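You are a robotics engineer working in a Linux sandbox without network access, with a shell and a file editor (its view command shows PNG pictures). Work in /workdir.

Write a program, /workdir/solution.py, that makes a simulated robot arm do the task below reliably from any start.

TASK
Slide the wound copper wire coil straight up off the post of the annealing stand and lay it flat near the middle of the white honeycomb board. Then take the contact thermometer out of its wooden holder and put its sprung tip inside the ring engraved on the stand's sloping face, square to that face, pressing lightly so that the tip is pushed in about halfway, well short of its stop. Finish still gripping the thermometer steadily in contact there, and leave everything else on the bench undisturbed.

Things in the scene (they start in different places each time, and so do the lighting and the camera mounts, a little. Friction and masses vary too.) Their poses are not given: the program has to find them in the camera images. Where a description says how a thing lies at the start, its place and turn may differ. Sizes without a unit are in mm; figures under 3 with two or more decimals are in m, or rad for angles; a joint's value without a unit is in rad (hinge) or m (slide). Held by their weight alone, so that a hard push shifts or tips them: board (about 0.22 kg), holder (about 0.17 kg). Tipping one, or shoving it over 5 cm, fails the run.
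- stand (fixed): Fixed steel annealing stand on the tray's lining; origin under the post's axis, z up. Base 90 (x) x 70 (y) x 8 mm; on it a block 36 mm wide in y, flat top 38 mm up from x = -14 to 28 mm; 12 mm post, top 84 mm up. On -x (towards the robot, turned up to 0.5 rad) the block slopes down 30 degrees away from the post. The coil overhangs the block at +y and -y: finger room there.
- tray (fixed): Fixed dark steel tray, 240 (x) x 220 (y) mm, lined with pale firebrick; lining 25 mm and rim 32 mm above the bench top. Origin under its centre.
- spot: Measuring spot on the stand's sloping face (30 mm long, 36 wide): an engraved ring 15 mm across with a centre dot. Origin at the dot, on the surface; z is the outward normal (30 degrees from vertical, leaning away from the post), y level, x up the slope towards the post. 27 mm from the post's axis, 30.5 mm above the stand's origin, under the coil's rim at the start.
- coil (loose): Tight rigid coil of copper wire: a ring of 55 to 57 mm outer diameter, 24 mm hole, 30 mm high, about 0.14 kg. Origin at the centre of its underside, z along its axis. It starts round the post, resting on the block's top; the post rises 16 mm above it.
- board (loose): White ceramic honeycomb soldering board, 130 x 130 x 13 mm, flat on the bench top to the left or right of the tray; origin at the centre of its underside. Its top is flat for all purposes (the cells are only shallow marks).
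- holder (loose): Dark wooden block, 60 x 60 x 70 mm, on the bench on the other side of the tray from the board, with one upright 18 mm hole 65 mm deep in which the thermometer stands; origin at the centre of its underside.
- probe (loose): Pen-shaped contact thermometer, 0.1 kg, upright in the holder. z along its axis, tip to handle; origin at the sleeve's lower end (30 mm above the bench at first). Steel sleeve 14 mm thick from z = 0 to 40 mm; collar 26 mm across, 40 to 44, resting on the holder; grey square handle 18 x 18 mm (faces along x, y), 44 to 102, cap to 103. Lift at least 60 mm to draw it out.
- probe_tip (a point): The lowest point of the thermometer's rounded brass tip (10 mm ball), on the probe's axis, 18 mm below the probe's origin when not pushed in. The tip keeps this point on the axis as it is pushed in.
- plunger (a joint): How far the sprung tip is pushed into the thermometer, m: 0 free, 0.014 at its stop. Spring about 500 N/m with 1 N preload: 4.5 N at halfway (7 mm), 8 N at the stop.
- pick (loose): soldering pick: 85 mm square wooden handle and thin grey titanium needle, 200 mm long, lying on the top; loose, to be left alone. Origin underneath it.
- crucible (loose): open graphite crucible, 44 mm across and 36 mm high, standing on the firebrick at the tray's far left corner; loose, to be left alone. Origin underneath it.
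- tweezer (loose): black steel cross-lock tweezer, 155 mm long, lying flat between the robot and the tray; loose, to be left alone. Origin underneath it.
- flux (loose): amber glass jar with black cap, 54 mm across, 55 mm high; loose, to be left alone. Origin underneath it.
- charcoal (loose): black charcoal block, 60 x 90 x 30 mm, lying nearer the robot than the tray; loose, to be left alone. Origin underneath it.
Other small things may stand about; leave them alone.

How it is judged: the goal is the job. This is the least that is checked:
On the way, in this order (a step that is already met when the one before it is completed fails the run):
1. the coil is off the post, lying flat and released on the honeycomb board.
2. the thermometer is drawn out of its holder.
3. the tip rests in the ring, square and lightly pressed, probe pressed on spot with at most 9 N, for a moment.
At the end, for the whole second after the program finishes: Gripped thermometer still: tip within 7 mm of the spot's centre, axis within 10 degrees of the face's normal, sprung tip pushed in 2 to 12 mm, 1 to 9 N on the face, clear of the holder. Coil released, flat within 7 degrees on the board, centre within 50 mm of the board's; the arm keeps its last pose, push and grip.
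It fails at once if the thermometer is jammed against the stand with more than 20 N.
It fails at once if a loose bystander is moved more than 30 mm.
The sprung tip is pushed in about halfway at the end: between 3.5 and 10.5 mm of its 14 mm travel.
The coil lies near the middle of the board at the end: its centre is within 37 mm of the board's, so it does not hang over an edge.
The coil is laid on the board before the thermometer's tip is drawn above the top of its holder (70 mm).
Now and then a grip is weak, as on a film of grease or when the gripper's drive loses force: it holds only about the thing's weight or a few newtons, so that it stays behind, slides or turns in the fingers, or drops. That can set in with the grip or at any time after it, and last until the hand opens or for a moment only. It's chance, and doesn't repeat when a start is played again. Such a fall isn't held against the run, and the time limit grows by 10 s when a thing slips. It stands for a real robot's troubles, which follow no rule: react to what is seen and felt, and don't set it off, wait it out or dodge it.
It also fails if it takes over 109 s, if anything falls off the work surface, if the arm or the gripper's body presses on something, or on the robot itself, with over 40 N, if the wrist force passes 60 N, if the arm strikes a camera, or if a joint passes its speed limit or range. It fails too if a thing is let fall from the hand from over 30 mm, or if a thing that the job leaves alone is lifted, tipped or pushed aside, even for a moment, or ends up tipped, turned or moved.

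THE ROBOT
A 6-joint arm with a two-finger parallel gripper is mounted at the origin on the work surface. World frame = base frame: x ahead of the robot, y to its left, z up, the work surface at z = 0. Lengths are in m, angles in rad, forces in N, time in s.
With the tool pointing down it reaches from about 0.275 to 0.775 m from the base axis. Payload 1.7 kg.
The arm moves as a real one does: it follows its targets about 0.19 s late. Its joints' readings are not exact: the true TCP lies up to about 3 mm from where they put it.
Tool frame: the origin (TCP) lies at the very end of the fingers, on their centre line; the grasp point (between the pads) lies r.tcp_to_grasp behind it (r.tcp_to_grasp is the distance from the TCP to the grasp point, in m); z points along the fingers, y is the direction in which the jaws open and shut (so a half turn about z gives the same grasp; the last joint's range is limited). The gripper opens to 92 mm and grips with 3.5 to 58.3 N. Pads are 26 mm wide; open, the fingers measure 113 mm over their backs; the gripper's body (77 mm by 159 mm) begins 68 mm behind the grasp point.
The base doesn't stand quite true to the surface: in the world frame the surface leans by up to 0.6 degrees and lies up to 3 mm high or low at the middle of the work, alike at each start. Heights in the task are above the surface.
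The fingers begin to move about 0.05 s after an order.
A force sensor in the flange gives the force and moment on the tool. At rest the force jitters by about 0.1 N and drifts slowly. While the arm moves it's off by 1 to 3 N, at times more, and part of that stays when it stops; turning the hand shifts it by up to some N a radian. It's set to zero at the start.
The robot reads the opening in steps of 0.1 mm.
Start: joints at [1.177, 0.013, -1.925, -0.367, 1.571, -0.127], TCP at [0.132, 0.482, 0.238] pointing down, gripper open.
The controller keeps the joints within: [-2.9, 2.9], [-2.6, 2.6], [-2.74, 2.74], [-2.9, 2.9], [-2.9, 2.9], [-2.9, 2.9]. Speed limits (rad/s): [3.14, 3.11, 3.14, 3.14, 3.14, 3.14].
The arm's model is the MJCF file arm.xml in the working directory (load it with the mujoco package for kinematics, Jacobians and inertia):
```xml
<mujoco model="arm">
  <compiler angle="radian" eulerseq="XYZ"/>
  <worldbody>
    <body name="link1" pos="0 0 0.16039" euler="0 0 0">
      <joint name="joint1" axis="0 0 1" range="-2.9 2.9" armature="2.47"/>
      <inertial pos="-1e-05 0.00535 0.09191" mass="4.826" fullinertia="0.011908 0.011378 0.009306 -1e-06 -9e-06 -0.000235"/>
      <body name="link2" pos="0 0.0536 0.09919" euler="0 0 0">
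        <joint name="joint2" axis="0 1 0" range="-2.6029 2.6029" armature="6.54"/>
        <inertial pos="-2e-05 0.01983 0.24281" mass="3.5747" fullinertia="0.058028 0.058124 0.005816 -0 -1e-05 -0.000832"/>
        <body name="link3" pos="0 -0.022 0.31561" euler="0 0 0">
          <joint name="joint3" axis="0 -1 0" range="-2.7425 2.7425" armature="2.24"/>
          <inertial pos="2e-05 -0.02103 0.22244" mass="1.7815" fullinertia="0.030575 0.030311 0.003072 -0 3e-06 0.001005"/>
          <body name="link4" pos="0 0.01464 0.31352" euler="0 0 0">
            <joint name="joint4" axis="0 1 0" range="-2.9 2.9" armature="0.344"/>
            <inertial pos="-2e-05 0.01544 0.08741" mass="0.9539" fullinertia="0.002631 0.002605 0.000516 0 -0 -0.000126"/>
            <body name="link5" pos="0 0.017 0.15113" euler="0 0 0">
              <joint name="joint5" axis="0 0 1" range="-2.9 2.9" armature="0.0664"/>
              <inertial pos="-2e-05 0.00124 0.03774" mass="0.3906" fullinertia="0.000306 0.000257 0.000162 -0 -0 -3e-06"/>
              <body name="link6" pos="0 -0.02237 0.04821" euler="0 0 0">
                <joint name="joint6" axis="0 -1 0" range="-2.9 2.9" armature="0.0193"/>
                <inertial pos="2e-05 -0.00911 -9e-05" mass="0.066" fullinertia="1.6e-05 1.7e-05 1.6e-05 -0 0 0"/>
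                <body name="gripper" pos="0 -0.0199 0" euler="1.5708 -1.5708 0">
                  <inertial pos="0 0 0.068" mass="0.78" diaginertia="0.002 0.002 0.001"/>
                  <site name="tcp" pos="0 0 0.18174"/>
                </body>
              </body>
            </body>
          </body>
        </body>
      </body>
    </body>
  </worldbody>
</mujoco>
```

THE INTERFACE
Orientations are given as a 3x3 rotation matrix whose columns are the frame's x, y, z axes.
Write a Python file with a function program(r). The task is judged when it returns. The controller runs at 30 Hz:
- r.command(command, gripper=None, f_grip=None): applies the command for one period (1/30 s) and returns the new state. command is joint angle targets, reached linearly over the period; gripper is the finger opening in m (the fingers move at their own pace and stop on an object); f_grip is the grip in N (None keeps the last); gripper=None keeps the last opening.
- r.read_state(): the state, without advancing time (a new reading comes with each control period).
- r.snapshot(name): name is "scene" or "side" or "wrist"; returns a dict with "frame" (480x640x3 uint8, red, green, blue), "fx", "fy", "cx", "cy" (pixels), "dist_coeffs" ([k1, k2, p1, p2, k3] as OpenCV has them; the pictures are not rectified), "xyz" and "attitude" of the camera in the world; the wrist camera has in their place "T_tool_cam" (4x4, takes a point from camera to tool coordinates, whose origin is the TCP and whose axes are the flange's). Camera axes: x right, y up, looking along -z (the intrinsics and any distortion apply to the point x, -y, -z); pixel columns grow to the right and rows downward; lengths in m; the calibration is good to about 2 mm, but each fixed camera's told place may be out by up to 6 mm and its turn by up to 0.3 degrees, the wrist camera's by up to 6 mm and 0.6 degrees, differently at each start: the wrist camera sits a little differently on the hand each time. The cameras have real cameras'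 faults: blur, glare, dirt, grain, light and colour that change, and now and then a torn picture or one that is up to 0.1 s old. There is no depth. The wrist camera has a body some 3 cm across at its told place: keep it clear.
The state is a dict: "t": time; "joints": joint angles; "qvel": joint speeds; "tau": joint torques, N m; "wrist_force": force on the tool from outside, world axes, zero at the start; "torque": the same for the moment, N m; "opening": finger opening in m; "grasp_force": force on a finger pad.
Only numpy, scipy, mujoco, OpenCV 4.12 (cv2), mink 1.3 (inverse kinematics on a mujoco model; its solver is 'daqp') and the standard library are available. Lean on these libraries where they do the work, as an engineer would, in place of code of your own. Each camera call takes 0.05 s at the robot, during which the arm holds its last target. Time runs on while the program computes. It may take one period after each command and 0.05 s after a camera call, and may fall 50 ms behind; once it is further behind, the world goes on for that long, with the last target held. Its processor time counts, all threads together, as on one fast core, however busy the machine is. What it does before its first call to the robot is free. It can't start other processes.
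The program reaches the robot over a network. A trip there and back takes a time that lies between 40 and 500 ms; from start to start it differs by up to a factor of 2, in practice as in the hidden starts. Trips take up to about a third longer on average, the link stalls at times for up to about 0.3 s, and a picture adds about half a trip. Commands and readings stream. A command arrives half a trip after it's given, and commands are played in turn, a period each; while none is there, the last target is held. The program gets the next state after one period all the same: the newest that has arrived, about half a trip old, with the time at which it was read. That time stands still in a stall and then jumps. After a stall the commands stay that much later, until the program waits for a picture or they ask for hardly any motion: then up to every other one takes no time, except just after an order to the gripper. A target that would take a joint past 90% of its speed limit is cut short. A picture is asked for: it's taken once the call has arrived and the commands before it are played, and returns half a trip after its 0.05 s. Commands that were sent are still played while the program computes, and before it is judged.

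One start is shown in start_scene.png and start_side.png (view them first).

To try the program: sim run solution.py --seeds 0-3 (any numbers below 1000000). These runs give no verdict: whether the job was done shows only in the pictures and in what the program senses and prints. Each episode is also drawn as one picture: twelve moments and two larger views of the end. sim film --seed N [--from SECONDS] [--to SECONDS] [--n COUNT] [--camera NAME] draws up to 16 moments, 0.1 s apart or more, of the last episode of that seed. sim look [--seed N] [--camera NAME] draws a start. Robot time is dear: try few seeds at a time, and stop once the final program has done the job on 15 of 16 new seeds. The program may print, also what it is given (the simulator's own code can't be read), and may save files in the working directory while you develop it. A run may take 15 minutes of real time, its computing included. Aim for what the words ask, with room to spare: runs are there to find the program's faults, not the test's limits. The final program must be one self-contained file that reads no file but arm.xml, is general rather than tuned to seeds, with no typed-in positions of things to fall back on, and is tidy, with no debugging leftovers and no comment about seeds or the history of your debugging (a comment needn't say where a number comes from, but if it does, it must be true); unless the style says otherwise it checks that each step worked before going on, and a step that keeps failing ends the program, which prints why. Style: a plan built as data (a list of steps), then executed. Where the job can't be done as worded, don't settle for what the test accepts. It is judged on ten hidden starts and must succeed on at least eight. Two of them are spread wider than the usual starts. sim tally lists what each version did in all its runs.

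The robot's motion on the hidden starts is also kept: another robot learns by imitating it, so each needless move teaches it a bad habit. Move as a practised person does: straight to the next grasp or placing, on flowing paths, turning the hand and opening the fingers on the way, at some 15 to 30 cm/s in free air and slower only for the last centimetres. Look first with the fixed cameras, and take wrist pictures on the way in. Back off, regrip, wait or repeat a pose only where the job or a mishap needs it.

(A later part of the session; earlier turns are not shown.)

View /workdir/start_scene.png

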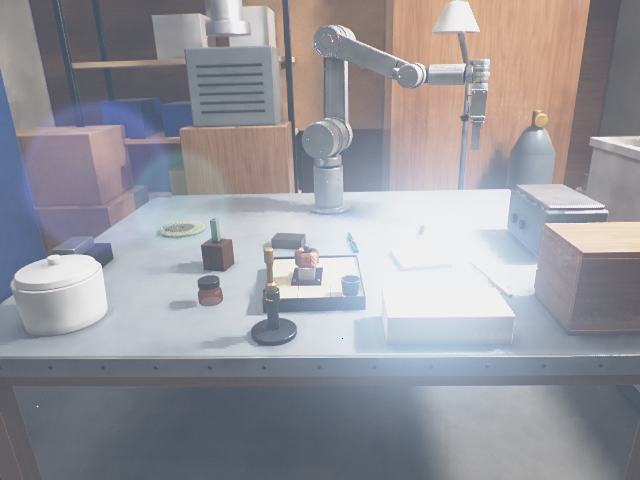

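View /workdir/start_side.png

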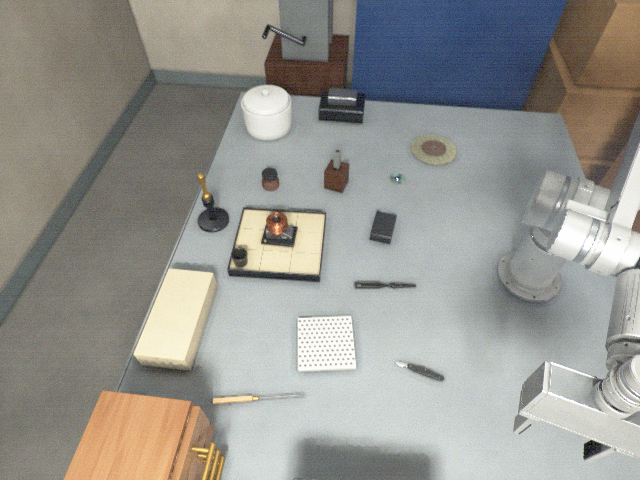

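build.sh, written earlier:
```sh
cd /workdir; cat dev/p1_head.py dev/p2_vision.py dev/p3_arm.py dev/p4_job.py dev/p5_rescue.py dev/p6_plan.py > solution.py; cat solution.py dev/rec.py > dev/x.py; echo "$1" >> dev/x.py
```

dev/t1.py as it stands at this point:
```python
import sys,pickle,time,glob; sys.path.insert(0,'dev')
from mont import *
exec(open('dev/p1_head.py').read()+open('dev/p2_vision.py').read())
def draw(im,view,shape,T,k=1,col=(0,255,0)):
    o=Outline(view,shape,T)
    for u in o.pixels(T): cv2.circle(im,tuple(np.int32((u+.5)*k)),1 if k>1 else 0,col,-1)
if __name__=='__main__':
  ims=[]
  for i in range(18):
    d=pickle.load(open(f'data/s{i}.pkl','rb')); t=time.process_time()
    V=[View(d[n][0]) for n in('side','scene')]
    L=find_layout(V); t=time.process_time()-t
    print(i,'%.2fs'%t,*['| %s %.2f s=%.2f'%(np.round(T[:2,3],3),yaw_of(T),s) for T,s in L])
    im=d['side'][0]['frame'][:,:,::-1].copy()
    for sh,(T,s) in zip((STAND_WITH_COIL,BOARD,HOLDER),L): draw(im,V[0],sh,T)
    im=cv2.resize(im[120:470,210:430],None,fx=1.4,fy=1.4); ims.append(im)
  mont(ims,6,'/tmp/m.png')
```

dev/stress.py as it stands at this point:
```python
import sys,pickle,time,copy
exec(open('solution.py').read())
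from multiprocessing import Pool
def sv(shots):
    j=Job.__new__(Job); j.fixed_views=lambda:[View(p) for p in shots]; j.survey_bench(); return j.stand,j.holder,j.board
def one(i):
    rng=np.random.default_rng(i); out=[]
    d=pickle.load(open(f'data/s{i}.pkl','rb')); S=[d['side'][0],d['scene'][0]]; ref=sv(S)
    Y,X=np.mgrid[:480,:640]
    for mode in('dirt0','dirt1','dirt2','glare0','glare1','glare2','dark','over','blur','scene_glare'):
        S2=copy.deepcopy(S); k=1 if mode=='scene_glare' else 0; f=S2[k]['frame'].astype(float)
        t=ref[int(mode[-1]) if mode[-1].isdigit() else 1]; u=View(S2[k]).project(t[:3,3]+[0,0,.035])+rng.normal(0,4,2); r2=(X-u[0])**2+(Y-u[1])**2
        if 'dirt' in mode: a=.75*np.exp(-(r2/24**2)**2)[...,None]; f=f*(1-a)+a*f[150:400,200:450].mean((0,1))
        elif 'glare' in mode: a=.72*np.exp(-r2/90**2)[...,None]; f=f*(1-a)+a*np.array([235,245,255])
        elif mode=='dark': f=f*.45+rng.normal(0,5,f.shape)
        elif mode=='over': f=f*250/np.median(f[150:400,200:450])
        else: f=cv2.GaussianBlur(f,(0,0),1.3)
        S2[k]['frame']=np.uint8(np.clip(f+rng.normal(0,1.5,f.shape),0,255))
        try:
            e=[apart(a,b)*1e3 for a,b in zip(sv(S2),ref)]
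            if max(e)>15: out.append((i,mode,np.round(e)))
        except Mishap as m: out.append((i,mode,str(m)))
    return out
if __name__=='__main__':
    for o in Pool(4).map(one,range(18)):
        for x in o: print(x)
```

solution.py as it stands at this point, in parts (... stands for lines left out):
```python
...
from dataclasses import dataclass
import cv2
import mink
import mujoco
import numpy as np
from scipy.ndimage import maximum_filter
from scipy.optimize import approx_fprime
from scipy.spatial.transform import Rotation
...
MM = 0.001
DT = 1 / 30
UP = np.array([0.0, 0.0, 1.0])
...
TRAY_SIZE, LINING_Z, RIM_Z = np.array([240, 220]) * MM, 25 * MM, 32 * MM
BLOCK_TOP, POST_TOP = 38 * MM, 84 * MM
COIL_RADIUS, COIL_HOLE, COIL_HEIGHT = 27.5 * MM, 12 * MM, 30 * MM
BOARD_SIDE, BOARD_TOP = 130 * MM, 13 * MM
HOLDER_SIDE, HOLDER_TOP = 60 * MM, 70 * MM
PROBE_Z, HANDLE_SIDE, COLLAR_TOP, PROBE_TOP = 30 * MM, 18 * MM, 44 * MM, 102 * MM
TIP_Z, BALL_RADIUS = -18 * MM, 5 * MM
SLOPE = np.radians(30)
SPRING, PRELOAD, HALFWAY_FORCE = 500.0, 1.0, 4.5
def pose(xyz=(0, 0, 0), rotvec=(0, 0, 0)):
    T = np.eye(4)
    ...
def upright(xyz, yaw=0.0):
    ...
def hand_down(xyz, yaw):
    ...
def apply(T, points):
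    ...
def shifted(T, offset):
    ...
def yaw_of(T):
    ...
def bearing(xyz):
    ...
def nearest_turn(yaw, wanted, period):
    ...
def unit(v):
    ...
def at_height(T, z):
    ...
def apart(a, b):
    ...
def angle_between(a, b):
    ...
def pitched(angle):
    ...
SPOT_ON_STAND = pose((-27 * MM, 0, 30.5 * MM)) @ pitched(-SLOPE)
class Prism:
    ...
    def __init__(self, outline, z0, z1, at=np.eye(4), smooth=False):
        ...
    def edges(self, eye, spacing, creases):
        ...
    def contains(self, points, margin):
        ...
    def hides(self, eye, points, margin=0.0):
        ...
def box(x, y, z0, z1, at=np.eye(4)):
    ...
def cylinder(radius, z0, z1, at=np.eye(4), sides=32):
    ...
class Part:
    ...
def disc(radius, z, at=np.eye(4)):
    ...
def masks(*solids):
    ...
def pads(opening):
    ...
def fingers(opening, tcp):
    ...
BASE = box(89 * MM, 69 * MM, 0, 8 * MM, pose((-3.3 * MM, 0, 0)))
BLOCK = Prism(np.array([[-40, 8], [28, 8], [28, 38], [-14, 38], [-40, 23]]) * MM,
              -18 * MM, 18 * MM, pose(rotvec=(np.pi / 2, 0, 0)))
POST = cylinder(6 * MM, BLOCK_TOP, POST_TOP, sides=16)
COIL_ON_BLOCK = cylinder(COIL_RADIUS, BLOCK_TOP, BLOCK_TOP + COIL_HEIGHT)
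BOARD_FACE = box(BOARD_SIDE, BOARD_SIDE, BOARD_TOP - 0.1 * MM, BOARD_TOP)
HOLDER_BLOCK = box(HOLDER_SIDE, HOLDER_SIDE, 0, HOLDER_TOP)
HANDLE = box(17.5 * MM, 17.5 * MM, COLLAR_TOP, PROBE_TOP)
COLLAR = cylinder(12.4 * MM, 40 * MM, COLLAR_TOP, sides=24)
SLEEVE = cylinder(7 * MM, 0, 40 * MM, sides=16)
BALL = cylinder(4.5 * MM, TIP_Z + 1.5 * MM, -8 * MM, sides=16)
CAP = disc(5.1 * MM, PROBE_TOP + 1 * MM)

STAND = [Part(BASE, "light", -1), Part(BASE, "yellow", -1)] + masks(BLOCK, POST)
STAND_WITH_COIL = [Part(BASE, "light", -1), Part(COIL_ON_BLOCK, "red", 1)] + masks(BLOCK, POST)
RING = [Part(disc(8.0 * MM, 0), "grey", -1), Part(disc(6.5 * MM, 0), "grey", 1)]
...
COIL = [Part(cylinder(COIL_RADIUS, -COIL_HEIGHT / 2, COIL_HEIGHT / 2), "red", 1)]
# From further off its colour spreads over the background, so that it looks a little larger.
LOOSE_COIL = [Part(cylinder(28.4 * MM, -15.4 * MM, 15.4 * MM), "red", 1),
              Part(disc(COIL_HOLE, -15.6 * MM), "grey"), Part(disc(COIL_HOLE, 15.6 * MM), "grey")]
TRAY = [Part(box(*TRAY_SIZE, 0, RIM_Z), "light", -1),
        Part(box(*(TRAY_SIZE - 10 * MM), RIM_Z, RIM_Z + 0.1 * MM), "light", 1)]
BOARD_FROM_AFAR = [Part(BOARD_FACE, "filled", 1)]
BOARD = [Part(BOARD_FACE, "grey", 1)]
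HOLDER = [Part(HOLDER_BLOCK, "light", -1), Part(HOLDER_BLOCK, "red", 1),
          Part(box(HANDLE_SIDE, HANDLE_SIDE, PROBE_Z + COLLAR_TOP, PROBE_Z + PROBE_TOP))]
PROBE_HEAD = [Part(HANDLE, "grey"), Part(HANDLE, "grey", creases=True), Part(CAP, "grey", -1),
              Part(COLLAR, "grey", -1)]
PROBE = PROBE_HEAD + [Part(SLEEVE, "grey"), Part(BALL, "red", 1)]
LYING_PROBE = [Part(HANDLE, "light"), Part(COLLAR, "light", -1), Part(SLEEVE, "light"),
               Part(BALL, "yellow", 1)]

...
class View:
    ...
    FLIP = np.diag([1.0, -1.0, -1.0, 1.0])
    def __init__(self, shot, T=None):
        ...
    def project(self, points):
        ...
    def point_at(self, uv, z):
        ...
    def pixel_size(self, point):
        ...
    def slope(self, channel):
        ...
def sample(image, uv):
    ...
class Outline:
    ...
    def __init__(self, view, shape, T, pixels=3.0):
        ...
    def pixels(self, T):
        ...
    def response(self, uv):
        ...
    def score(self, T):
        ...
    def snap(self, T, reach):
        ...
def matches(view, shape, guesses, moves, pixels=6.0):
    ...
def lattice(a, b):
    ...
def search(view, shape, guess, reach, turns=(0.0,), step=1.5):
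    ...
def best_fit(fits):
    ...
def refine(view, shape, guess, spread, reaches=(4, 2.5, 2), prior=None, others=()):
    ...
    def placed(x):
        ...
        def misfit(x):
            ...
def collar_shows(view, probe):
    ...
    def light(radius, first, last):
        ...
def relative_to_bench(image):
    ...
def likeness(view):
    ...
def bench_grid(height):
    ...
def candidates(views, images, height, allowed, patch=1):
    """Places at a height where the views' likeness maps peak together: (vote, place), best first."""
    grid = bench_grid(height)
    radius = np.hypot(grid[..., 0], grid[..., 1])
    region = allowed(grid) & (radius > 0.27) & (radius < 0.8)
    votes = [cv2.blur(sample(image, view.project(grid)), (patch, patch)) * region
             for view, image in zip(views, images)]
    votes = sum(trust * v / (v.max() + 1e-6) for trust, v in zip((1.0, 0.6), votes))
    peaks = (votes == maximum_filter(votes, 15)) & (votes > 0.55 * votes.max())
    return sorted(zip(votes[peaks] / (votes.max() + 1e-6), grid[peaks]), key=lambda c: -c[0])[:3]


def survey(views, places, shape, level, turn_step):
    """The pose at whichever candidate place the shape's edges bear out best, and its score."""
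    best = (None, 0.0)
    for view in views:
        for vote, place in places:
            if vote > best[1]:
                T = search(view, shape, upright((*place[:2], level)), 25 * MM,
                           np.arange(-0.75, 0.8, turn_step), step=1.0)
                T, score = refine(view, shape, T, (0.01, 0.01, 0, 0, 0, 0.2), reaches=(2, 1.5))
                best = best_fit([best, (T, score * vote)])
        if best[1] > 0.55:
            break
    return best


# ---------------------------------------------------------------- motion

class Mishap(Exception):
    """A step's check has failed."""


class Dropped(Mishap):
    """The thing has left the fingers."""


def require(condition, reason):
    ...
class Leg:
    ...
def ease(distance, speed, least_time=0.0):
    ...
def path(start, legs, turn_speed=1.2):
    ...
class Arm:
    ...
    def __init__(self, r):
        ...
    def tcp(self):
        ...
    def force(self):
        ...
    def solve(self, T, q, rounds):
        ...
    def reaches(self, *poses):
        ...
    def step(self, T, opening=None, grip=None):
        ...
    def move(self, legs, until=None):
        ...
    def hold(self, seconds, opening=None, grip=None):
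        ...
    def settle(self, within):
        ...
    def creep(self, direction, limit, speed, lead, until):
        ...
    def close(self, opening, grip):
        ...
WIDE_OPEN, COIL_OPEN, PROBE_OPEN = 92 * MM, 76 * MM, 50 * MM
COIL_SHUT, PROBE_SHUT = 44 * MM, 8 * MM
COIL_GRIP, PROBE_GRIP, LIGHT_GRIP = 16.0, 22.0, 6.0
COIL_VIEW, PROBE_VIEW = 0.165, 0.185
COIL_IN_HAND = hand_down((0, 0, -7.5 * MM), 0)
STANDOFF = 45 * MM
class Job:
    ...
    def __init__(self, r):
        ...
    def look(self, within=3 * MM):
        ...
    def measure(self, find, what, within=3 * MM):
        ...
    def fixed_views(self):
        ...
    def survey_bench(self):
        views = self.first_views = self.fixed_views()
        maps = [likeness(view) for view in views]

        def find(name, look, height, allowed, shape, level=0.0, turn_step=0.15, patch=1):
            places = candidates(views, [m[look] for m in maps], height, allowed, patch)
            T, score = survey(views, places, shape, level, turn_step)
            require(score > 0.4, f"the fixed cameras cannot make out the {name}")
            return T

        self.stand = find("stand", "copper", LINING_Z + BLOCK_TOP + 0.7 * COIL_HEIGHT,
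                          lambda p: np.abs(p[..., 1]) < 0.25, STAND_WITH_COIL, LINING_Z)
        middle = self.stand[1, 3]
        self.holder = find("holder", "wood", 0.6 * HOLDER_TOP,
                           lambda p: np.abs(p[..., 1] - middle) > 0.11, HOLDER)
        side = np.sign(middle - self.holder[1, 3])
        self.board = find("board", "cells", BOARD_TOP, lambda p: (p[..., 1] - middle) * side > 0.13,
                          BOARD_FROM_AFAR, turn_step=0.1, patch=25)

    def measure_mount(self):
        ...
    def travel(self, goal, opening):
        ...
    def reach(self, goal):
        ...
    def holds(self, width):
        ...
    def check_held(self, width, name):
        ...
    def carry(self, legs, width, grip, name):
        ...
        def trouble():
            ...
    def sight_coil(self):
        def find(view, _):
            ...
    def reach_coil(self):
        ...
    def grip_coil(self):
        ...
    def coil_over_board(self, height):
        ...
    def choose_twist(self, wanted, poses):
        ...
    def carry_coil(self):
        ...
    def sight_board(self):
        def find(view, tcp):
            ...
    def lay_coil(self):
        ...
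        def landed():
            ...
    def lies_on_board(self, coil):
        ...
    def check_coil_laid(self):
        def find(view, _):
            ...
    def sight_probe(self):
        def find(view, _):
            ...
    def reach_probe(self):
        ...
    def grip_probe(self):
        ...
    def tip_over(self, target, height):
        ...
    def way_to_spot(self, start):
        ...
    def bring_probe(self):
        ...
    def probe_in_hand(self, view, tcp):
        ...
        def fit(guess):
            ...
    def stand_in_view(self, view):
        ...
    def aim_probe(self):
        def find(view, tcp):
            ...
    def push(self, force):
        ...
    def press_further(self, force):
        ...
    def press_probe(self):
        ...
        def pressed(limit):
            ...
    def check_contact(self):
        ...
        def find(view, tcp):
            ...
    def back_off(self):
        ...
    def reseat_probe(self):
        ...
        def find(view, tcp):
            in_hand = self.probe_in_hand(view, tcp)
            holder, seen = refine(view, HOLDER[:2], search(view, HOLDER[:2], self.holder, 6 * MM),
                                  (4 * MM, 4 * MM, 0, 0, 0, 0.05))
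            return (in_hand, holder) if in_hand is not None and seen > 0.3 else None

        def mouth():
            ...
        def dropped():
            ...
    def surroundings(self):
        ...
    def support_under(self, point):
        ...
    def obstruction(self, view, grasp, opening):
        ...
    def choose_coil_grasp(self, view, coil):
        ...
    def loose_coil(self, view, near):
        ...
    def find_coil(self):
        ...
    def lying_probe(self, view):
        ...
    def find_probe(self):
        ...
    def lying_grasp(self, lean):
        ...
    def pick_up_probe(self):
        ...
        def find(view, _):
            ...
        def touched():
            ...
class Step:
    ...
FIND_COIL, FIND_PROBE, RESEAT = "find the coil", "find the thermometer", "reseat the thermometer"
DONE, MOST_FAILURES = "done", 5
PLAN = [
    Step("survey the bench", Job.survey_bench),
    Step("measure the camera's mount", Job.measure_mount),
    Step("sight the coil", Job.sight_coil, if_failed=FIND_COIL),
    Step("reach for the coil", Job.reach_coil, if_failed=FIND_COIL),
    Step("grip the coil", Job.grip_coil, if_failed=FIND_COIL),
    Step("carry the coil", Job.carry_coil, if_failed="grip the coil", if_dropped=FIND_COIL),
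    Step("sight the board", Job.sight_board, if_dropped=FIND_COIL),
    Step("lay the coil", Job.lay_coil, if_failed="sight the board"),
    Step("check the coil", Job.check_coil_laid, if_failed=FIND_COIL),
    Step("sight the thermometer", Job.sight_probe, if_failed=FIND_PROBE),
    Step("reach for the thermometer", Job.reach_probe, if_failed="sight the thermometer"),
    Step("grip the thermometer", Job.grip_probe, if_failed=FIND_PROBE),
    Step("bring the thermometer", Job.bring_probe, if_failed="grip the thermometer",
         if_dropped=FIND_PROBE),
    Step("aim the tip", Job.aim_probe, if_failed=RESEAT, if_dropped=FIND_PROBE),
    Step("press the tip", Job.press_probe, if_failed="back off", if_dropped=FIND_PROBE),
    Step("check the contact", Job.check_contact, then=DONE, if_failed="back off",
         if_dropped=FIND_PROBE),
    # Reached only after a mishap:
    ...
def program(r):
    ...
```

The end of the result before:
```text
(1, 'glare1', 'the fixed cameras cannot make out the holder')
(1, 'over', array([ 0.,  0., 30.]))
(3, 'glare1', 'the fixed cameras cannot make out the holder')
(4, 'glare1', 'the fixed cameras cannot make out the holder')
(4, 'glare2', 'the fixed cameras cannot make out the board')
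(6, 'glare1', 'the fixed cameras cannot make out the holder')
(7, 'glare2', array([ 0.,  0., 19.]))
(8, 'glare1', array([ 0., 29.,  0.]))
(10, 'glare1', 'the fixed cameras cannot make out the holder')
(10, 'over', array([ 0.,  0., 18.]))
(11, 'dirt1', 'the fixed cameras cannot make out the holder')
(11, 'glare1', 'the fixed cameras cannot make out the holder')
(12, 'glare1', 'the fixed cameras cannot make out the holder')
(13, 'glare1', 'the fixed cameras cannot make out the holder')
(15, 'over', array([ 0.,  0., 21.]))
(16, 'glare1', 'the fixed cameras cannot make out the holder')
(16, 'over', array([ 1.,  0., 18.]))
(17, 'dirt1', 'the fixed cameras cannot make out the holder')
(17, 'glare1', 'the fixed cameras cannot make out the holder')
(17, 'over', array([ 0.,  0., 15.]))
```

```bash
cd /workdir; python - <<'E'
s=open('dev/p2_vision.py').read()
a=s.index("def survey(")
s=s[:a]+'''def survey(views, places, shape, level, turn_step):
    """The pose at whichever candidate place the shape's edges bear out best, and its score.

    The first view is the better placed; the second is consulted when the first leaves doubt.
    """
    def fit(view, place):
        T = search(view, shape, upright((*place[:2], level)), 30 * MM,
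                   np.arange(-0.75, 0.8, turn_step), step=1.0)
        return refine(view, shape, T, (0.01, 0.01, 0, 0, 0, 0.2), reaches=(2, 1.5))

    found = [(None, 0.0)]
    for vote, place in places:
        T, score = fit(views[0], place)
        if score > 0.68:
            return T, score
        other, other_score = fit(views[1], place)
        both = 0.65 * max(score, other_score) + 0.35 * min(score, other_score)
        found.append((T if score > min(0.45, other_score) else other, both * vote ** 0.2))
    return best_fit(found)

'''
s=s.replace("(votes > 0.55 * votes.max())","(votes > 0.3 * votes.max())").replace("-c[0])[:3]","-c[0])[:4]")
s=s.replace('''HOLDER = [Part(HOLDER_BLOCK, "light", -1), Part(HOLDER_BLOCK, "red", 1),
          Part(box(HANDLE_SIDE, HANDLE_SIDE, PROBE_Z + COLLAR_TOP, PROBE_Z + PROBE_TOP))]''','''EMPTY_HOLDER = [Part(HOLDER_BLOCK, "light", -1), Part(HOLDER_BLOCK, "red", 1)]
HOLDER = EMPTY_HOLDER + masks(STANDING_HANDLE)
HOLDER_FROM_AFAR = EMPTY_HOLDER + [Part(STANDING_HANDLE, "light")]''')
s=s.replace("COLLAR = cyl","STANDING_HANDLE = box(HANDLE_SIDE, HANDLE_SIDE, PROBE_Z + COLLAR_TOP, PROBE_Z + PROBE_TOP)\nCOLLAR = cyl")
open('dev/p2_vision.py','w').write(s)
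s=open('dev/p4_job.py').read().replace("> 0.11, HOLDER)","> 0.11, HOLDER_FROM_AFAR)").replace("require(score > 0.4, f\"the fixed","require(score > 0.3, f\"the fixed"); open('dev/p4_job.py','w').write(s)
s=open('dev/p5_rescue.py').read().replace("HOLDER[:2]","EMPTY_HOLDER"); open('dev/p5_rescue.py','w').write(s)
E
sh dev/build.sh; OMP_NUM_THREADS=1 python dev/stress.py; python - <<'E'
import sys,pickle,time
exec(open('solution.py').read())
_s=survey
def survey(views,places,shape,*a):
    r=[(round(v,2),round(_s(views,[(v,p)],shape,*a)[1],2)) for v,p in places]; print(' ',r,end=' |'); return _s(views,places,shape,*a)
for i in range(18):
    d=pickle.load(open(f'data/s{i}.pkl','rb'))
    j=Job.__new__(Job); j.fixed_views=lambda:[View(d[n][0]) for n in('side','scene')]; j.survey_bench(); print(i)
E
```

```text
(3, 'glare1', array([ 0., 21.,  0.]))
(4, 'glare2', 'the fixed cameras cannot make out the board')
(10, 'glare1', 'the fixed cameras cannot make out the holder')
(10, 'over', array([ 0.,  0., 18.]))
(12, 'glare1', array([ 1., 21.,  0.]))
(13, 'glare1', array([ 1., 19.,  0.]))
(15, 'over', array([ 0.,  0., 21.]))
(16, 'glare1', 'the fixed cameras cannot make out the holder')
(17, 'glare1', 'the fixed cameras cannot make out the holder')
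(17, 'over', array([ 0.,  0., 15.]))
  [(np.float32(1.0), 0.98)] |  [(np.float32(1.0), 0.91), (np.float32(0.45), np.float32(0.22)), (np.float32(0.39), np.float32(0.18)), (np.float32(0.35), np.float32(0.17))] |  [(np.float32(1.0), 0.93)] |0
  [(np.float32(1.0), 0.96)] |  [(np.float32(1.0), 0.86), (np.float32(0.48), np.float32(0.25)), (np.float32(0.43), np.float32(0.21))] |  [(np.float32(1.0), 0.97)] |1
  [(np.float32(1.0), 0.96), (np.float32(0.33), np.float32(0.42))] |  [(np.float32(1.0), 0.9), (np.float32(0.57), np.float32(0.27)), (np.float32(0.41), np.float32(0.22)), (np.float32(0.36), np.float32(0.22))] |  [(np.float32(1.0), 0.92)] |2
  [(np.float32(1.0), 0.96), (np.float32(0.33), np.float32(0.41))] |  [(np.float32(1.0), 0.89), (np.float32(0.54), np.float32(0.27)), (np.float32(0.42), np.float32(0.22)), (np.float32(0.36), np.float32(0.23))] |  [(np.float32(1.0), 0.87)] |3
  [(np.float32(1.0), 0.85)] |  [(np.float32(1.0), 0.73), (np.float32(0.54), np.float32(0.2)), (np.float32(0.49), np.float32(0.18)), (np.float32(0.43), np.float32(0.28))] |  [(np.float32(1.0), 0.89)] |4
  [(np.float32(1.0), 0.88)] |  [(np.float32(1.0), 0.88), (np.float32(0.4), np.float32(0.17)), (np.float32(0.38), np.float32(0.17))] |  [(np.float32(1.0), 0.85)] |5
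  [(np.float32(1.0), 0.94), (np.float32(0.42), np.float32(0.27)), (np.float32(0.37), np.float32(0.23))] |  [(np.float32(1.0), 0.75), (np.float32(0.6), np.float32(0.22)), (np.float32(0.52), np.float32(0.2)), (np.float32(0.33), np.float32(0.22))] |  [(np.float32(1.0), 0.9), (np.float32(0.32), np.float32(0.23)), (np.float32(0.31), np.float32(0.23))] |6
  [(np.float32(1.0), 0.94)] |  [(np.float32(1.0), 0.88), (np.float32(0.5), np.float32(0.27)), (np.float32(0.38), np.float32(0.22)), (np.float32(0.37), np.float32(0.22))] |  [(np.float32(1.0), 0.87), (np.float32(0.3), np.float32(0.13))] |7
  [(np.float32(1.0), 0.95), (np.float32(0.35), np.float32(0.2))] |  [(np.float32(1.0), 0.89), (np.float32(0.45), np.float32(0.27)), (np.float32(0.37), np.float32(0.23)), (np.float32(0.36), np.float32(0.22))] |  [(np.float32(1.0), 0.86)] |8
  [(np.float32(1.0), 0.95), (np.float32(0.48), np.float32(0.29)), (np.float32(0.32), np.float32(0.23))] |  [(np.float32(1.0), 0.86), (np.float32(0.4), np.float32(0.19)), (np.float32(0.38), np.float32(0.2))] |  [(np.float32(1.0), 0.94)] |9
  [(np.float32(1.0), 0.94), (np.float32(0.44), np.float32(0.25))] |  [(np.float32(1.0), 0.85), (np.float32(0.44), np.float32(0.23)), (np.float32(0.42), np.float32(0.21)), (np.float32(0.32), np.float32(0.19))] |  [(np.float32(1.0), 0.96)] |10
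  [(np.float32(1.0), 0.94), (np.float32(0.39), np.float32(0.29)), (np.float32(0.33), np.float32(0.27))] |  [(np.float32(1.0), 0.82), (np.float32(0.65), np.float32(0.23)), (np.float32(0.6), np.float32(0.29)), (np.float32(0.53), np.float32(0.22))] |  [(np.float32(1.0), 0.86), (np.float32(0.31), np.float32(0.11))] |11
  [(np.float32(1.0), 0.91), (np.float32(0.39), np.float32(0.39)), (np.float32(0.38), np.float32(0.18))] |  [(np.float32(1.0), 0.82), (np.float32(0.48), np.float32(0.25)), (np.float32(0.32), np.float32(0.22))] |  [(np.float32(1.0), 0.96)] |12
  [(np.float32(1.0), 0.92), (np.float32(0.37), np.float32(0.42))] |  [(np.float32(1.0), 0.83), (np.float32(0.47), np.float32(0.25)), (np.float32(0.41), np.float32(0.25)), (np.float32(0.31), np.float32(0.27))] |  [(np.float32(1.0), 0.94)] |13
  [(np.float32(1.0), 0.96)] |  [(np.float32(1.0), 0.75), (np.float32(0.55), np.float32(0.21)), (np.float32(0.52), np.float32(0.19)), (np.float32(0.38), np.float32(0.23))] |  [(np.float32(1.0), 0.9), (np.float32(0.86), np.float32(0.3))] |14
  [(np.float32(1.0), 0.91), (np.float32(0.43), np.float32(0.29)), (np.float32(0.33), np.float32(0.16)), (np.float32(0.32), np.float32(0.22))] |  [(np.float32(1.0), 0.89), (np.float32(0.38), np.float32(0.24))] |  [(np.float32(1.0), 0.97)] |15
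  [(np.float32(1.0), 0.95), (np.float32(0.34), np.float32(0.21))] |  [(np.float32(1.0), 0.86), (np.float32(0.84), np.float32(0.29)), (np.float32(0.62), np.float32(0.25)), (np.float32(0.46), np.float32(0.12))] |  [(np.float32(1.0), 0.94)] |16
  [(np.float32(1.0), 0.84)] |  [(np.float32(1.0), 0.75), (np.float32(0.54), np.float32(0.21)), (np.float32(0.39), np.float32(0.23)), (np.float32(0.36), np.float32(0.16))] |  [(np.float32(1.0), 0.93), (np.float32(0.46), np.float32(0.21))] |17
```

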